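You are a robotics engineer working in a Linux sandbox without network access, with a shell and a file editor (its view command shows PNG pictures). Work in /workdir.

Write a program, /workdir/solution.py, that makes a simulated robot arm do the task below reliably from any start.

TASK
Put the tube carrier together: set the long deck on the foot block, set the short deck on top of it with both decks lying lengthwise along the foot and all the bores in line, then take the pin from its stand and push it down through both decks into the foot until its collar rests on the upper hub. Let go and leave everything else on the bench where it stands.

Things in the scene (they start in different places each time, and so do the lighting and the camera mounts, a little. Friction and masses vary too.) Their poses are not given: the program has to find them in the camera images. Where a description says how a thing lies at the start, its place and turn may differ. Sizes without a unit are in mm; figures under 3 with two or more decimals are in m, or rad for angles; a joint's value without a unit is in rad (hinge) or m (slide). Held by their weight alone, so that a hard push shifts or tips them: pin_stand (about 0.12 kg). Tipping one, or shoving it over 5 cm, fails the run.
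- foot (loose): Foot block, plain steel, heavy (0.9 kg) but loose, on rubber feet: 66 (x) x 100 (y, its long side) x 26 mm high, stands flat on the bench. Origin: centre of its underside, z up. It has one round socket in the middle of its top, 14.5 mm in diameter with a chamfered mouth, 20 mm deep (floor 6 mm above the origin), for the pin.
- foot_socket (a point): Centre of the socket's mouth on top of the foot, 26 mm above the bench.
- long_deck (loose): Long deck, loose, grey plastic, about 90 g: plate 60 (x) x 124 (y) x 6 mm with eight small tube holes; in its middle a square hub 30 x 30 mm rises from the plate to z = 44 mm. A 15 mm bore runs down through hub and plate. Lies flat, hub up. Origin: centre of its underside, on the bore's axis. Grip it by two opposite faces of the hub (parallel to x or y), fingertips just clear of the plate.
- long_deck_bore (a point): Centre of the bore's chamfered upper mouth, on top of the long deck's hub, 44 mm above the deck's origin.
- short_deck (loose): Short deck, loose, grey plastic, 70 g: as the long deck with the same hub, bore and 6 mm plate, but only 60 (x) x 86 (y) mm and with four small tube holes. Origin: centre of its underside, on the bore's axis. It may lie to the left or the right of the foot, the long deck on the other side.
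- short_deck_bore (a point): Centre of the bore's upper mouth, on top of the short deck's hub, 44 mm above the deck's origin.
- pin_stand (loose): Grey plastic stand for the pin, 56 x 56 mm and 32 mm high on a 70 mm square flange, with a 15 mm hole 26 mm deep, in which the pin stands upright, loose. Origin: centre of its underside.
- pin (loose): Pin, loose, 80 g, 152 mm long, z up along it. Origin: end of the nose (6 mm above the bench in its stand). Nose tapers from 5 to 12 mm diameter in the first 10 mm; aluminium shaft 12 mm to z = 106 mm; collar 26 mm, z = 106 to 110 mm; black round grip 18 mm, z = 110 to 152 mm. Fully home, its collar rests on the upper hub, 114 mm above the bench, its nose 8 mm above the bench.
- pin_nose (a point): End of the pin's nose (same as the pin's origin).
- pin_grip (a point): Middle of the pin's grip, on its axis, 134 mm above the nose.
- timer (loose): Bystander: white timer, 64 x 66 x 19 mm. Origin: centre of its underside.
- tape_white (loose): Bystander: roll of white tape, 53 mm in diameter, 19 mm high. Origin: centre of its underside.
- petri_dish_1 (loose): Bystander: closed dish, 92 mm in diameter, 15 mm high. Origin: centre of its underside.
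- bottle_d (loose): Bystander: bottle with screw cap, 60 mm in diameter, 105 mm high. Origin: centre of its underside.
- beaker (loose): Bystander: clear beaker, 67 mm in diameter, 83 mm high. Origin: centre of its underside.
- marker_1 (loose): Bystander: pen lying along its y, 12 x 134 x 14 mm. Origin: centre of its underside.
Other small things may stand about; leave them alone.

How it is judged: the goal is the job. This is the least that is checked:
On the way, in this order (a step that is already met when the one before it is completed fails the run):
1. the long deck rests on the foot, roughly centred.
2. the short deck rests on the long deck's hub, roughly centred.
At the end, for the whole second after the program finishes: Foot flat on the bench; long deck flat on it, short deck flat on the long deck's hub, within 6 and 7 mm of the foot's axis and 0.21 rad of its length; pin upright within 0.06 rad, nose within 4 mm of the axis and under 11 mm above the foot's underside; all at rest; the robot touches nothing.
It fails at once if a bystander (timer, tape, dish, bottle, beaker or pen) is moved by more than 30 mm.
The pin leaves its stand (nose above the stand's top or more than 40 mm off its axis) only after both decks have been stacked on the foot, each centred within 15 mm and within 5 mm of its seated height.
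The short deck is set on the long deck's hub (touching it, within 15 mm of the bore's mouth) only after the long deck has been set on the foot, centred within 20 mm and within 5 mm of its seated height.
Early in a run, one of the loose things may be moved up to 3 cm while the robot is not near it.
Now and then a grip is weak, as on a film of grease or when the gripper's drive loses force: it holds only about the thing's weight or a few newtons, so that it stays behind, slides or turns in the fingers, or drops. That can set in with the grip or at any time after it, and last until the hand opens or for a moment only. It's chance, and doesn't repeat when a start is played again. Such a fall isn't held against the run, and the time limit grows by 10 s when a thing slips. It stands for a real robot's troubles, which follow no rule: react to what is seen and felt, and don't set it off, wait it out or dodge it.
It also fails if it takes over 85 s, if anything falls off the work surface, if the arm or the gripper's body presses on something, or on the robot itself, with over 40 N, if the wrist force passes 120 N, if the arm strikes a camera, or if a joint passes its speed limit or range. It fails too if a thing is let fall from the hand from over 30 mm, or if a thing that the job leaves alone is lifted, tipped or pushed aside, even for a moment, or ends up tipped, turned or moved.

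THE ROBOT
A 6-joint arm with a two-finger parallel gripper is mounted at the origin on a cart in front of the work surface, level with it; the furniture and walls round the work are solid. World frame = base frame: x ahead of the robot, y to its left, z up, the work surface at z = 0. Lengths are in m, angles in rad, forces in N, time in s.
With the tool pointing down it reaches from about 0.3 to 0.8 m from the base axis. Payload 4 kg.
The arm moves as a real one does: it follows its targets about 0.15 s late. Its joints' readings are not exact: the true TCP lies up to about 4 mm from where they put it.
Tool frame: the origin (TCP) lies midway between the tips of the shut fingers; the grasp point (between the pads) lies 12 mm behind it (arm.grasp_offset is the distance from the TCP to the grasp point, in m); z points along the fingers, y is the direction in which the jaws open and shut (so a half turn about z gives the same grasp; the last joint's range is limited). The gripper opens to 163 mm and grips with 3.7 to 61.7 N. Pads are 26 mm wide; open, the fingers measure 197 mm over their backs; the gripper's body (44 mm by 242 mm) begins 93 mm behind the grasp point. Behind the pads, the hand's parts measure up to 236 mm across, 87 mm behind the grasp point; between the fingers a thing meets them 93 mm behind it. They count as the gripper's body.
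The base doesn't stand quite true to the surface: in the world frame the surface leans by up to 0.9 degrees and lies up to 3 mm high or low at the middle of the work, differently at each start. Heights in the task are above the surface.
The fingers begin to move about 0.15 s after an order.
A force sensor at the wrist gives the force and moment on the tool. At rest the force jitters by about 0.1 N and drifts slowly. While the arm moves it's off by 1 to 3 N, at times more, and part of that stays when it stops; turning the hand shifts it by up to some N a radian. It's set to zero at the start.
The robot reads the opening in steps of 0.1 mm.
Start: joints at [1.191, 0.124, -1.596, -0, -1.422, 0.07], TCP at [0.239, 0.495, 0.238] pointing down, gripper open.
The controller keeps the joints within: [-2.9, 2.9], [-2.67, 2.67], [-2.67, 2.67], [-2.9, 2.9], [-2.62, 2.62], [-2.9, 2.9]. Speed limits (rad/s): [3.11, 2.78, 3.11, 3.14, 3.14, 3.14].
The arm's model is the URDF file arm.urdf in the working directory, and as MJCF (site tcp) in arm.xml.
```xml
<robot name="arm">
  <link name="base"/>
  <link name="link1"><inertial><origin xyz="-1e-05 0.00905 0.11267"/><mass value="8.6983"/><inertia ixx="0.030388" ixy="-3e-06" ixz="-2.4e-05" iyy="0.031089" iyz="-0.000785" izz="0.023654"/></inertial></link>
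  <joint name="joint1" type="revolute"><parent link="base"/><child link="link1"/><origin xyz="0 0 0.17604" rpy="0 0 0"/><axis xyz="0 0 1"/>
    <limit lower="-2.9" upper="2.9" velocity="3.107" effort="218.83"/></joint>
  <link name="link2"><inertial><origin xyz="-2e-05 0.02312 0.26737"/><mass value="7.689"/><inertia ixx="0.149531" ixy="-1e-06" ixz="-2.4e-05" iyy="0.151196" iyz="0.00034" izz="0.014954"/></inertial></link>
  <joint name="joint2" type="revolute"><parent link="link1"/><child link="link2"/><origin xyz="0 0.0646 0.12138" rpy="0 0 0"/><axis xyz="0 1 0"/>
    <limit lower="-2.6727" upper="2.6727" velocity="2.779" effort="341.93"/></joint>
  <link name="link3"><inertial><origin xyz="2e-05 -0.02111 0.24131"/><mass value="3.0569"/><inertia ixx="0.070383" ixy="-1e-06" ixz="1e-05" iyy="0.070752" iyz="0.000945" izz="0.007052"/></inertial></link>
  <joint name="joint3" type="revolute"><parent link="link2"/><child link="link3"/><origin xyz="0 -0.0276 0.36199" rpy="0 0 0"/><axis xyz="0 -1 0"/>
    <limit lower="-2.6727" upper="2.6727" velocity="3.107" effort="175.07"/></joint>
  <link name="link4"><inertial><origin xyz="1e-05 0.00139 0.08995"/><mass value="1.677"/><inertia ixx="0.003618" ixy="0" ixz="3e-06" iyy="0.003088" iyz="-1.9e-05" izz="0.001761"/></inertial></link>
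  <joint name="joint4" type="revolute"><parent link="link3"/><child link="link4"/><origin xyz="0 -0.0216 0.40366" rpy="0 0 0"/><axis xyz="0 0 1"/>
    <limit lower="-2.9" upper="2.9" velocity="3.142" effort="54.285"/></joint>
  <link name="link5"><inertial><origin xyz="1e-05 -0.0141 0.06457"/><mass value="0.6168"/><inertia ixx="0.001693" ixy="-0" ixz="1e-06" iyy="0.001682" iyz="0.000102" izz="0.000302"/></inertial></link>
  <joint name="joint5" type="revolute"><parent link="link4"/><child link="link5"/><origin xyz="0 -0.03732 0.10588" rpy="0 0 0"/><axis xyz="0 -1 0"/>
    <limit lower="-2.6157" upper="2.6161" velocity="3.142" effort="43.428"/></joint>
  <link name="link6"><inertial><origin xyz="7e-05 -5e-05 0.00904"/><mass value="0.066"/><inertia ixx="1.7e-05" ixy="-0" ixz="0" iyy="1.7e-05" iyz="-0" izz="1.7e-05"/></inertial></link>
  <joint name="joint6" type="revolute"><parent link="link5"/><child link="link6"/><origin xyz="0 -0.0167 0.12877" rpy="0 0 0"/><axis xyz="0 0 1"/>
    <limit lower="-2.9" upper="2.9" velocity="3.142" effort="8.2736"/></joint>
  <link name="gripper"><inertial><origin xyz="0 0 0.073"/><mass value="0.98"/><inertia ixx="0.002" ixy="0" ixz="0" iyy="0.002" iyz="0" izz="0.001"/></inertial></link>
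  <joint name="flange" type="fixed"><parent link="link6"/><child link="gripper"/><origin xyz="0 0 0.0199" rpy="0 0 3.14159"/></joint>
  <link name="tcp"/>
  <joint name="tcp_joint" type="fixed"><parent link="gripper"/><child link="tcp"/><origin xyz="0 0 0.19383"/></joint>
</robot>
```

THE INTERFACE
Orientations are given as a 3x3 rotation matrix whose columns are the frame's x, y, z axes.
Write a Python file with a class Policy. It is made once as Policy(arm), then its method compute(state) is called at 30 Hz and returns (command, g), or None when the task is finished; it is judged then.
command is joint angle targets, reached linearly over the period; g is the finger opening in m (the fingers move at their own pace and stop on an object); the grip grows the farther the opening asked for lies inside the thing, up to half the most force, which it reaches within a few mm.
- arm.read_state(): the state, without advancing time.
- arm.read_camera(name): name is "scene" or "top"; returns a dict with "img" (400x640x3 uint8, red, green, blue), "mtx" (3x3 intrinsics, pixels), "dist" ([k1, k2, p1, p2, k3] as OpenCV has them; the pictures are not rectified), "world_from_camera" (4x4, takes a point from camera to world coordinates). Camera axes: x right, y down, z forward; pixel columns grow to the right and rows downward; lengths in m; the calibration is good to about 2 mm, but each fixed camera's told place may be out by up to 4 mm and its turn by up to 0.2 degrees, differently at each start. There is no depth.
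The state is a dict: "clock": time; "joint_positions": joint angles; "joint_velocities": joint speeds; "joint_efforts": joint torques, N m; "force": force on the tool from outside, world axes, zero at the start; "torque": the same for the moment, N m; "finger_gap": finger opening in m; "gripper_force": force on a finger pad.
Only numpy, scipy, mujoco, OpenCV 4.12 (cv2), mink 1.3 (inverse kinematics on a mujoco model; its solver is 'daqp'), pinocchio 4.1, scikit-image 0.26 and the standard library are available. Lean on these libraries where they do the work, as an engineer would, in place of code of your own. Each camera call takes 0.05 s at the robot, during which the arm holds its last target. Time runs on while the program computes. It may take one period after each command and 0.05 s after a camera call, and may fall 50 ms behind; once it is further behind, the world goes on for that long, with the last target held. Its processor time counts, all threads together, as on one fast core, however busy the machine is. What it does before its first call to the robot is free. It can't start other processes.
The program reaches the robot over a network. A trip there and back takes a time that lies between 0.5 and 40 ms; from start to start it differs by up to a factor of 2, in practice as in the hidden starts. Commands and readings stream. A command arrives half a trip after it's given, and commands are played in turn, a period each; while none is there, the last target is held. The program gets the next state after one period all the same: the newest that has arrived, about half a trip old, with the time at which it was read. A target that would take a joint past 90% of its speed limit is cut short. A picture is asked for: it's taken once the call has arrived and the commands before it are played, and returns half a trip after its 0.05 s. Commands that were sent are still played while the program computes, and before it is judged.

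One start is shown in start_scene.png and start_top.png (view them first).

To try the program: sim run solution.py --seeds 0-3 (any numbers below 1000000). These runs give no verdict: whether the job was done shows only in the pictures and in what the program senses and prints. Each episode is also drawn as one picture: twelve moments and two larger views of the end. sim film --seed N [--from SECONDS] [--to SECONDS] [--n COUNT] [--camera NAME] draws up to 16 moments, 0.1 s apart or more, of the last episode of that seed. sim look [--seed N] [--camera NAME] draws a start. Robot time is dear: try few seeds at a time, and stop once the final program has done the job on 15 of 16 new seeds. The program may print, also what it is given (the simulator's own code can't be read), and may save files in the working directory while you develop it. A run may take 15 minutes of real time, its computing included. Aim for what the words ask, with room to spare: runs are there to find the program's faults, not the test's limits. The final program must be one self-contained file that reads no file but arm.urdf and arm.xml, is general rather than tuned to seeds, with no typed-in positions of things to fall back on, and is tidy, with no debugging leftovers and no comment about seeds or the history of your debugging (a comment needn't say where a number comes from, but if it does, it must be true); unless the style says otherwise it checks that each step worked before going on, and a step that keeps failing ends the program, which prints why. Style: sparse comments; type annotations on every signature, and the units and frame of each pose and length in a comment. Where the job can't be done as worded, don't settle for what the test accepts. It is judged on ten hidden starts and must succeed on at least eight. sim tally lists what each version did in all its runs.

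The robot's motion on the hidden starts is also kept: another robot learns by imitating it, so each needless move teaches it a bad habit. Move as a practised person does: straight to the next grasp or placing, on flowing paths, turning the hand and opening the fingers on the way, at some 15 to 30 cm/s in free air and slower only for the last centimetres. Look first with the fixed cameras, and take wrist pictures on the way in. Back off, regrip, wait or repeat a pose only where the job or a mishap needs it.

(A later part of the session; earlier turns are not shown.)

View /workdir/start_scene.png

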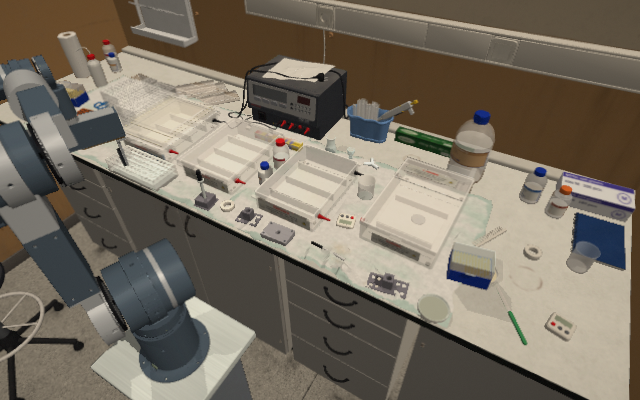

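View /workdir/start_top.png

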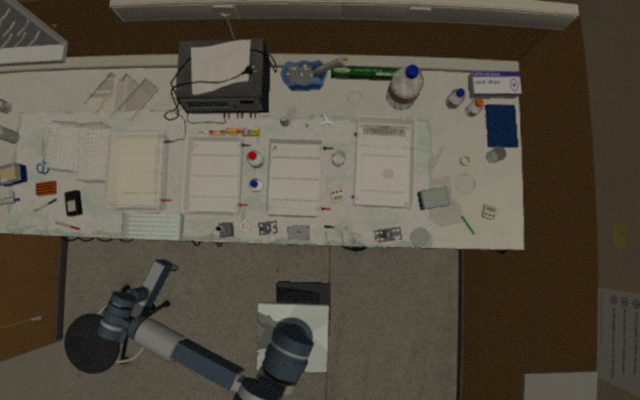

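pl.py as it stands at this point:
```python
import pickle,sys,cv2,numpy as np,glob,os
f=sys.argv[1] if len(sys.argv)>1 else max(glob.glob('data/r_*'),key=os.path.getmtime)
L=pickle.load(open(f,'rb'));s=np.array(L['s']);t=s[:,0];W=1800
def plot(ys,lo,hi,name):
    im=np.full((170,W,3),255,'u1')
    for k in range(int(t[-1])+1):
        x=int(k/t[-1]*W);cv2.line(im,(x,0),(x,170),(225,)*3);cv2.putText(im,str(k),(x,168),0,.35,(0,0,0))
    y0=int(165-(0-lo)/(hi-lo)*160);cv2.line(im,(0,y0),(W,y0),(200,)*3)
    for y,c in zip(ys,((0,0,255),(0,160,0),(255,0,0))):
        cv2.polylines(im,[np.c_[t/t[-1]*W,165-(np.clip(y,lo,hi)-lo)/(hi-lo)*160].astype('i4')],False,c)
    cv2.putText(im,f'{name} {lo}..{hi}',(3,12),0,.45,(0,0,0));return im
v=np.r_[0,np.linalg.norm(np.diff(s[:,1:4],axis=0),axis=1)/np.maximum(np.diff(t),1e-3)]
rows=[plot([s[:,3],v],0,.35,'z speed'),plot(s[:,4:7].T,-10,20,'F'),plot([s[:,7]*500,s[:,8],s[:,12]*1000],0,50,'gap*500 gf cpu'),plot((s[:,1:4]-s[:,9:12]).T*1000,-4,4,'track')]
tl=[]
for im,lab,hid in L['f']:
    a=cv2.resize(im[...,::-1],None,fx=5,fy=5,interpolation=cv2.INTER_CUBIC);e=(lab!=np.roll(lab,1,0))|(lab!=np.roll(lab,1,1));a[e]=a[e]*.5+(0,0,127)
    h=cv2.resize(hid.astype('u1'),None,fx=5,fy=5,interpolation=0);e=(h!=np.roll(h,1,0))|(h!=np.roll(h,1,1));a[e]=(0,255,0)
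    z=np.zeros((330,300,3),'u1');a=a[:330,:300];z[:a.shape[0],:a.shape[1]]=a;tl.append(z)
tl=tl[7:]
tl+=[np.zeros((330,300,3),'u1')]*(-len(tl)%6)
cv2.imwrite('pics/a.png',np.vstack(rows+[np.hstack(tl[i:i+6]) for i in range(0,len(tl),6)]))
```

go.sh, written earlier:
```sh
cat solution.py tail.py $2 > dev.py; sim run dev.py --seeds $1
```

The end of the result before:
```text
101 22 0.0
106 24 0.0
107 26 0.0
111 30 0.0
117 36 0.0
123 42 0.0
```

```bash
cd /workdir; for s in 101 117 123; do sh go.sh $s-$s > out_$s.txt; grep -v obs out_$s.txt; done; python pl.py $(grep -o 'data/r_.*pkl' out_101.txt)
```

View /workdir/pics/a.png

```text
seed 101: stopped at 16.37 s: the force at the wrist passed 120 N (16.37 s)
  peaks (forces smoothed over 0.04 s; joint_speed as a share of its limit): {'wrist_N': 120.96, 'joint_speed': 0.24}
  printed:
    2.58 scene FOOT [ 4.85  3.19 54.85] 0.43 0.51
    2.91 scene FOOT [ -1.83  -1.7  -42.05] 0.40 0.39
    3.11 top LONG_LYING [  3.01  -2.85 -13.18] 0.93 0.88
    3.31 top SHORT_LYING [ 8.18  1.38 -6.42] 0.95 0.88
    3.34 scene LONG_LYING [-0.03  0.01  0.59] 0.96 0.93
    3.41 top LONG_LYING [  3.05  -2.82 -13.68] 0.93 0.88
    3.48 scene SHORT_LYING [ 1.27 -0.94  3.33] 0.95 0.89
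    3.54 top SHORT_LYING [ 5.64  4.13 -7.98] 0.95 0.88
    3.77 scene STANDING_PIN [  7.25   3.52 -99.21  15.22 -17.89] 0.71 0.80
    3.94 top STANDING_PIN [ -0.92  -0.81 -49.83   6.08 -11.3 ] 0.86 0.84
    4.04 scene FOOT [ 3.52  0.61 -0.69] 0.79 0.83
    6.11 scene LONG_LYING [-22.8  -16.01  -4.26] 0.94 0.83
    7.83 scene LONG_LYING [-0.01  3.51] 0.95 0.88
    7.87 scene FOOT [-0.   -0.   -0.36] 0.77 0.82
    Trying again: the grip on the long deck is weak
    8.63 scene LONG_LYING [-0.1  -0.06] 0.95 0.87
    8.67 scene FOOT [-0.01 -0.    0.05] 0.77 0.82
    11.69 scene FOOT [ 5.04  3.35 10.16] 0.80 0.87
    11.76 scene LONG_RAISED [0.86 3.84] 0.80 0.75
    13.46 scene STANDING_PIN [ 0.18 -0.15  4.28 71.27  6.32] 0.75 0.82
    16.16 scene SHORT_LYING [-0.22  0.59 -6.25] 0.94 0.85
    16.26 scene LONG_RAISED [ 0.14 -1.19 14.3 ] 0.87 0.90
seed 101 drawn, picture: /workdir/pics/film_49_101.png
1 run
seed 117: ran (31.6 s)
  peaks (forces smoothed over 0.04 s; joint_speed as a share of its limit): {'wrist_N': 109.99, 'joint_speed': 0.34}
  printed:
    2.38 top LONG_LYING [5.7  5.34 5.88] 0.91 0.85
    2.58 top SHORT_LYING [  4.51   2.13 731.58] 0.91 0.84
    2.61 scene LONG_LYING [ 0.07 -0.06  0.34] 0.94 0.90
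    2.67 top LONG_LYING [5.65 5.45 4.55] 0.91 0.85
    2.71 scene SHORT_LYING [5.14 2.25 2.79] 0.71 0.86
    2.77 top SHORT_LYING [-2.49 -2.4  -5.17] 0.91 0.84
    2.98 scene STANDING_PIN [-1.28 -2.17 31.96  9.32 -8.35] 0.88 0.87
    3.17 top STANDING_PIN [-1.97 -2.16 32.48 20.22  2.91] 0.89 0.85
    3.24 scene FOOT [ 2.21  1.57 -2.07] 0.73 0.83
    5.41 scene LONG_LYING [ 0.11 -0.08 -0.65] 0.93 0.87
    6.90 scene LONG_LYING [-0.13 -0.16] 0.94 0.88
    7.00 scene FOOT [ 1.02  0.54 -2.54] 0.56 0.58
    8.99 scene FOOT [-1.46  0.35 13.56] 0.69 0.77
    9.03 scene LONG_RAISED [0.09 0.2 ] 0.74 0.79
    10.69 scene STANDING_PIN [ -0.44   0.42  10.63  42.95 -63.24] 0.84 0.80
    13.03 scene SHORT_LYING [ -1.88 -16.66 -31.16] 0.55 0.71
    13.09 scene LONG_RAISED [-0.21  0.62  5.04] 0.85 0.92
    13.26 scene LONG_RAISED [  -2.39    8.71 1643.2 ] 0.59 0.43
       PLACE long deck [0.14 0.71] 0.005
    14.52 scene SHORT_LYING [1.22 4.65] 0.49 0.59
    Trying again: the grip on the short deck is weak
    15.88 scene SHORT_LYING [0.86 1.43] 0.48 0.59
    Trying again: the short deck slipped out of the hand
    17.27 scene SHORT_LYING [   8.84    3.4  -145.28] 0.53 0.71
    19.49 scene SHORT_RAISED [-33.16 -15.93  -2.3 ] 0.83 0.92
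    20.73 scene SHORT_LYING [  1.74  -0.34 -27.42] 0.75 0.80
    20.79 scene SHORT_LYING [   1.7   -11.4  1600.61] 0.67 0.62
       PLACE short deck [-51.43 574.04] 0.157
    23.08 scene SHORT_LYING [  0.03  -0.67 -19.99] 0.67 0.73
    23.12 scene LONG_RAISED [-0.1  -0.01 -0.3 ] 0.84 0.91
    23.28 scene LONG_RAISED [  -2.67    5.21 1641.65] 0.60 0.45
       PLACE long deck [0.03 0.71] 0.005
    Trying again: the fingers met something on the way to the short deck
    24.62 scene SHORT_LYING [-2.48 -2.36 58.55] 0.70 0.76
       PLACE short deck [-53.85 571.05] 0.196
    25.27 scene SHORT_LYING [0.09 0.12 2.16] 0.70 0.75
    25.31 scene LONG_RAISED [-0.09 -0.05 -0.14] 0.84 0.92
    25.48 scene LONG_RAISED [  -2.15    5.16 1622.76] 0.60 0.45
       PLACE long deck [-0.06  0.66] 0.005
    Trying again: the fingers met something on the way to the short deck
    26.87 scene SHORT_LYING [ -0.13   0.07 -11.65] 0.70 0.76
       PLACE short deck [-53.89 571.24] 0.186
    27.47 scene SHORT_LYING [ 0.05 -0.09 11.59] 0.70 0.76
    27.50 scene LONG_RAISED [ 0.02 -0.02 -0.15] 0.84 0.92
    27.67 scene LONG_RAISED [  -2.43    5.11 1643.08] 0.60 0.46
       PLACE long deck [-0.04  0.64] 0.004
    Trying again: the fingers met something on the way to the short deck
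    29.09 scene SHORT_LYING [ 0.04  0.03 -2.94] 0.70 0.76
       PLACE short deck [-53.8  571.18] 0.195
    29.73 scene SHORT_LYING [-0.05  0.11 -1.69] 0.70 0.76
    29.76 scene LONG_RAISED [ 0.02  0.04 -0.3 ] 0.84 0.92
    29.93 scene LONG_RAISED [  -1.73    4.97 1631.19] 0.60 0.45
       PLACE long deck [-0.02  0.68] 0.004
    Stopped: the fingers met something on the way to the short deck, at the last of 6 tries
    weak at [12.86 22.59]
    END 30.3 bench [ 1.32  1.02 11.15]
    data/r_-0.2572_-0.6211.pkl
seed 117 drawn, picture: /workdir/pics/film_50_117.png
1 run
seed 123: ran (30.03 s, 0.06 s of it while the program computed)
  peaks (forces smoothed over 0.04 s; joint_speed as a share of its limit): {'wrist_N': 20.94, 'joint_speed': 0.38}
  printed:
    2.35 top SHORT_LYING [   7.77   -3.75 -659.73] 0.64 0.38
    2.38 scene LONG_LYING [-0.03 -0.02  0.46] 0.86 0.79
    2.42 top LONG_LYING [-0.02  3.14  7.83] 0.85 0.77
    2.48 scene SHORT_LYING [ 0.23  1.34 14.61] 0.72 0.55
    2.58 top SHORT_LYING [ 5.18 -4.05 45.75] 0.65 0.46
    2.68 scene STANDING_PIN [ -1.31   0.47 -21.93   7.72  16.75] 0.77 0.77
    2.85 top STANDING_PIN [-4.64 -3.54 58.35 11.66 27.57] 0.91 0.80
    2.92 scene FOOT [0.1  1.15 0.71] 0.74 0.74
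    3.71 scene LONG_LYING [ 0.23 -0.41  4.69] 0.86 0.80
    5.20 scene LONG_LYING [-0.72  4.99] 0.84 0.72
    5.27 scene FOOT [-0.11 -0.4  -5.99] 0.75 0.64
    Trying again: the grip on the long deck is weak
    6.03 scene LONG_LYING [-0.06  0.15] 0.83 0.71
    6.10 scene FOOT [ 0.04 -0.02 -2.37] 0.75 0.64
    8.37 scene FOOT [5.45 0.13 3.88] 0.74 0.75
    8.47 scene LONG_RAISED [ 0.95 -1.3 ] 0.75 0.65
    10.17 scene STANDING_PIN [ 0.4   0.73  1.64 58.18 65.55] 0.60 0.76
    11.79 scene SHORT_LYING [18.13 21.47 59.63] 0.70 0.51
    11.86 scene LONG_RAISED [0.05 0.39 8.67] 0.85 0.81
    11.99 scene LONG_RAISED [  -3.35    0.05 1632.16] 0.22 0.51
       PLACE long deck [ 0.03 -0.22] 0.009
    13.42 scene SHORT_LYING [-0.04 -5.53] 0.73 0.49
    15.23 scene SHORT_RAISED [-0.5   0.23] 0.85 0.77
    17.00 scene STANDING_PIN [  0.62   0.94 -11.21  60.94  62.79] 0.76 0.78
    19.63 scene STANDING_PIN [ 0.12  0.16  0.33 37.96 82.58] 0.79 0.78
    19.77 scene SHORT_RAISED [-1.51  0.05 23.3 ] 0.66 0.71
    19.97 scene SHORT_RAISED [  -2.14    1.24 1589.71] 0.51 0.63
       PLACE short deck [-1.33  0.05] 0.023
    24.03 scene PIN [ 0.66  0.   21.18] 0.62 0.76
    28.73 scene PIN_HEAD [1.46 0.13] 0.72 0.70
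    The carrier is assembled
    weak at [5.33 5.43]
    END 28.7 bench [ 0.95 -0.2   6.47]
    data/r_-0.2486_-0.5986.pkl
seed 123 drawn, picture: /workdir/pics/film_51_123.png
1 run
```

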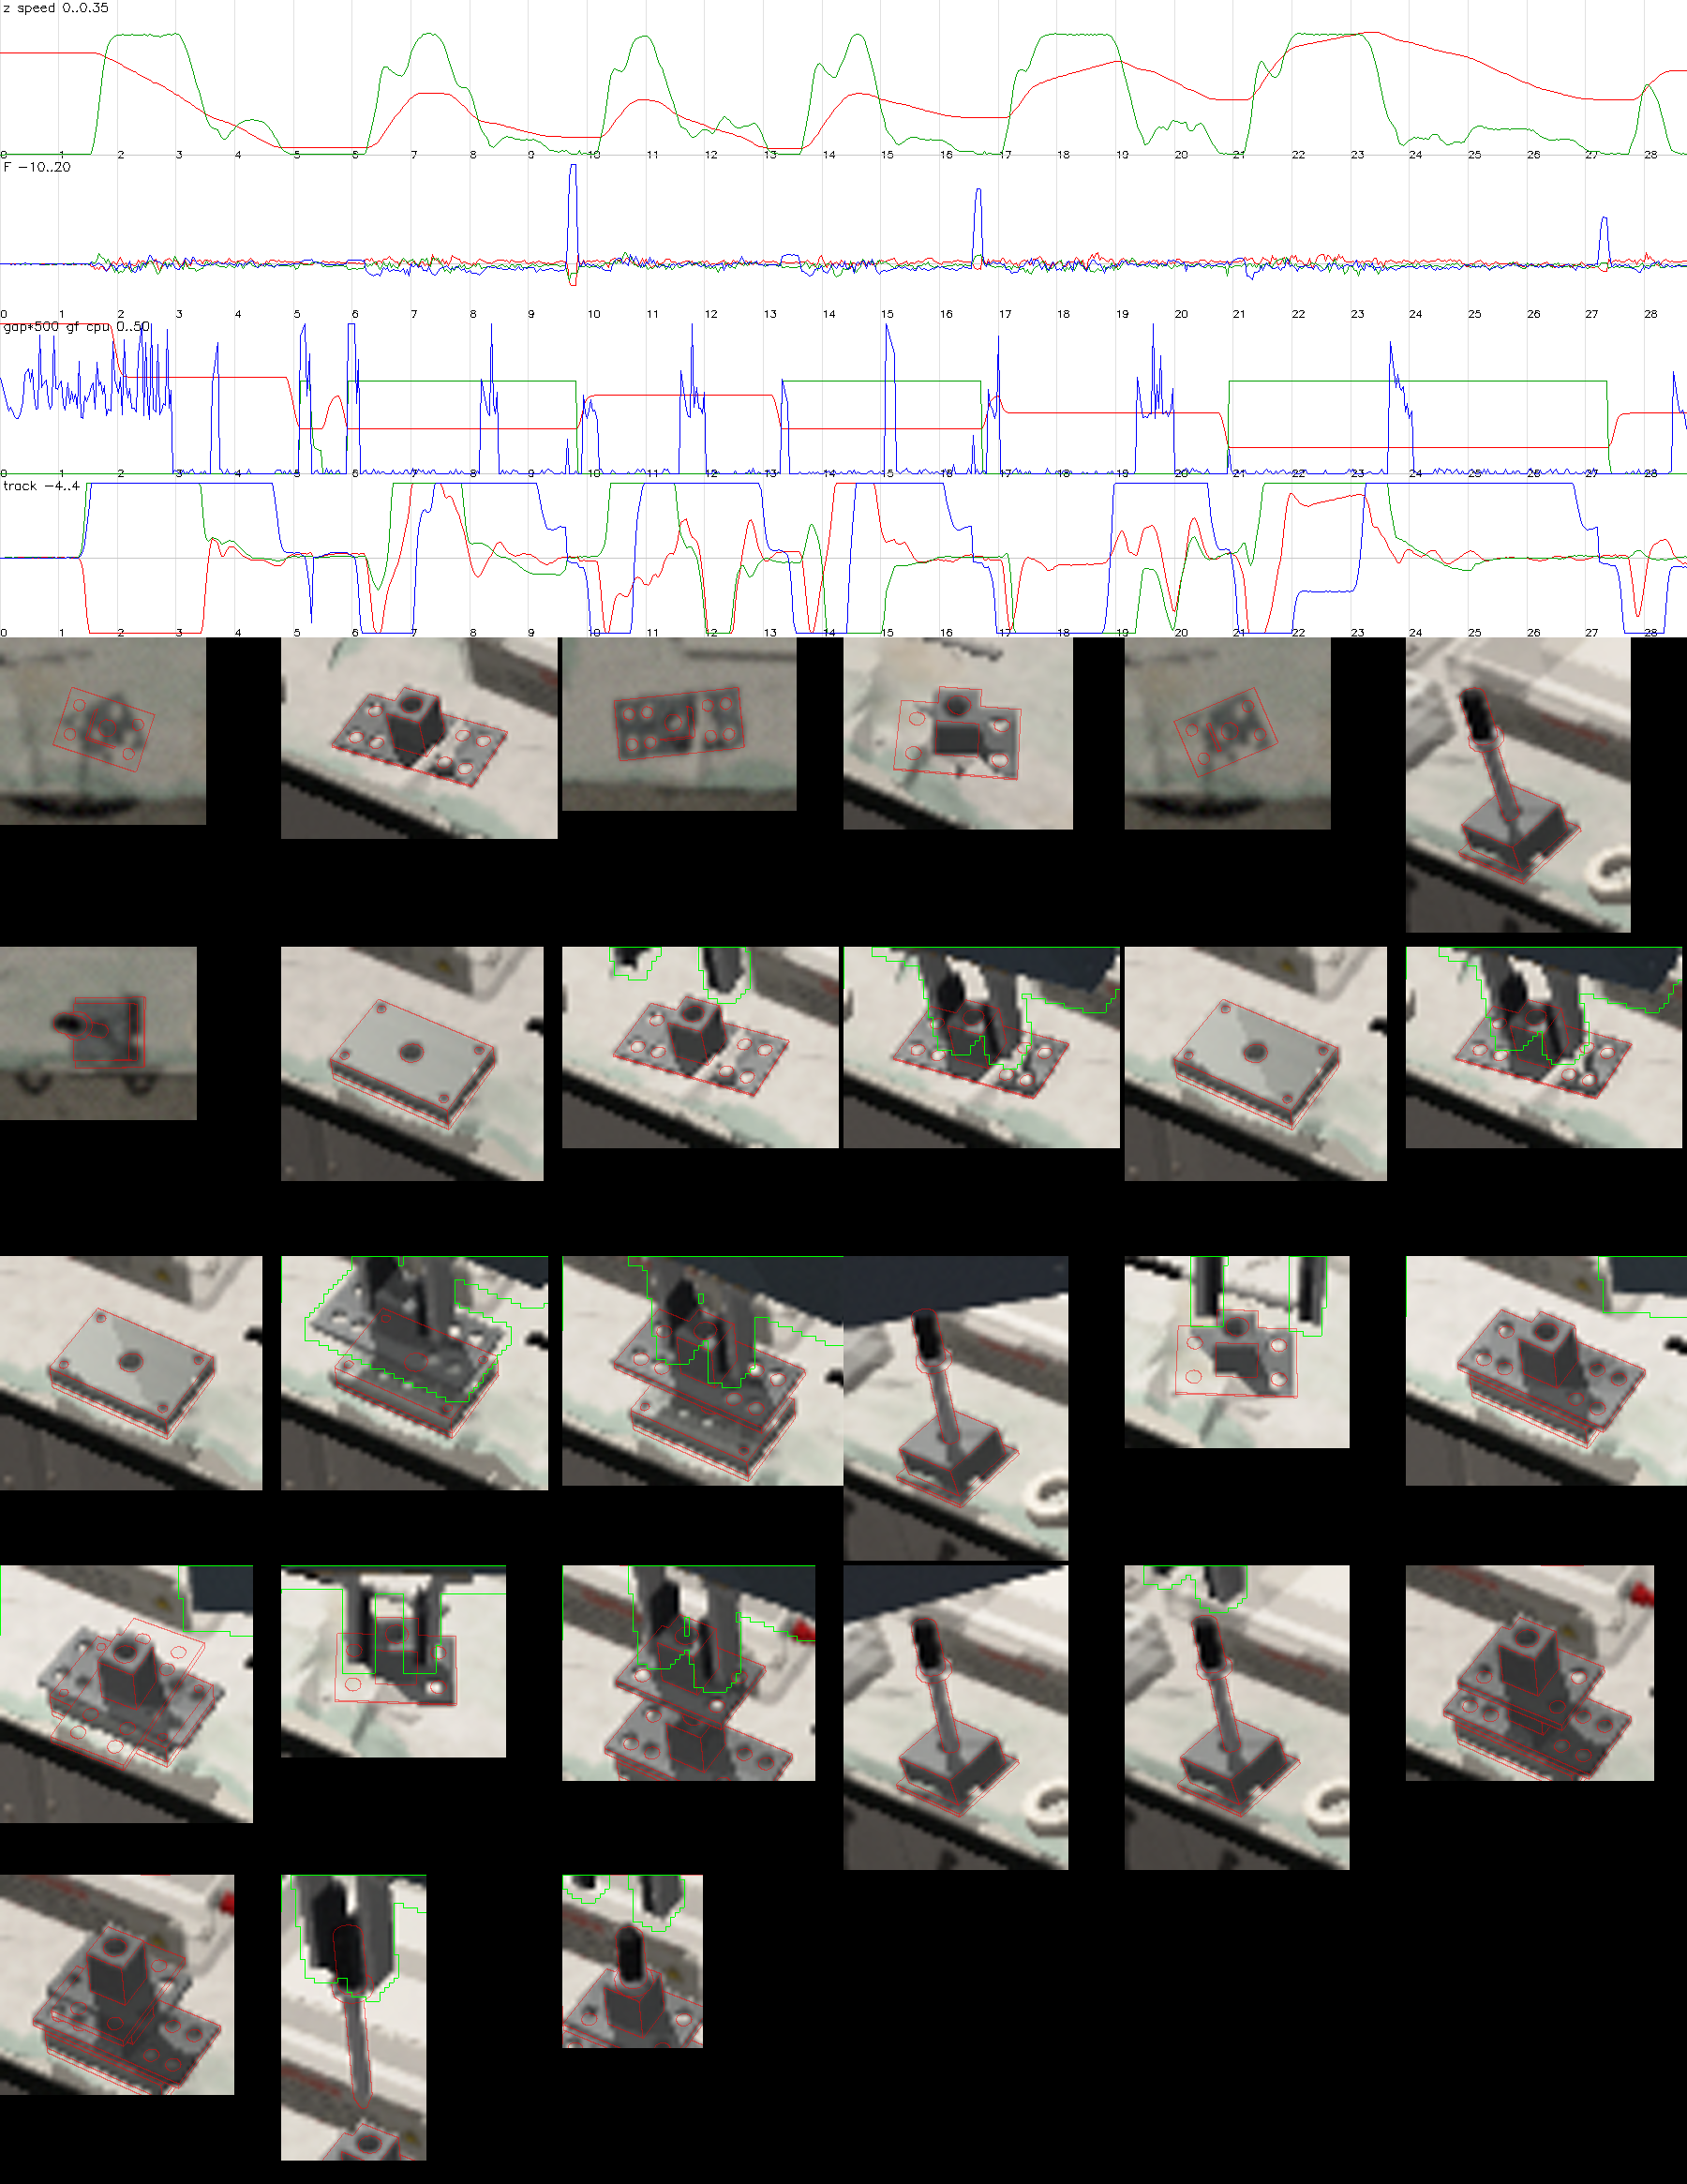

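```bash
cd /workdir; sim film --seed 101 --from 15.6 --to 16.4 --n 4;  sim film --seed 117 --from 13.2 --to 17.2 --n 9; python pl.py data/r_-0.2572_-0.6211.pkl; python - <<'E'
import cv2
im=cv2.imread('/workdir/pics/film_49_101.png');print(im.shape)
a=im[880:990,130:330];b=im[800:980,700:900]
import numpy as np
cv2.imwrite('/workdir/pics/b.png',np.vstack([cv2.resize(x,None,fx=5,fy=5,interpolation=cv2.INTER_CUBIC) for x in (a,b)]))
E
```

View /workdir/pics/b.png

View /workdir/pics/a.png

```text
picture: /workdir/pics/part_1_101.png
picture: /workdir/pics/part_2_117.png
(1125, 1200, 3)
```

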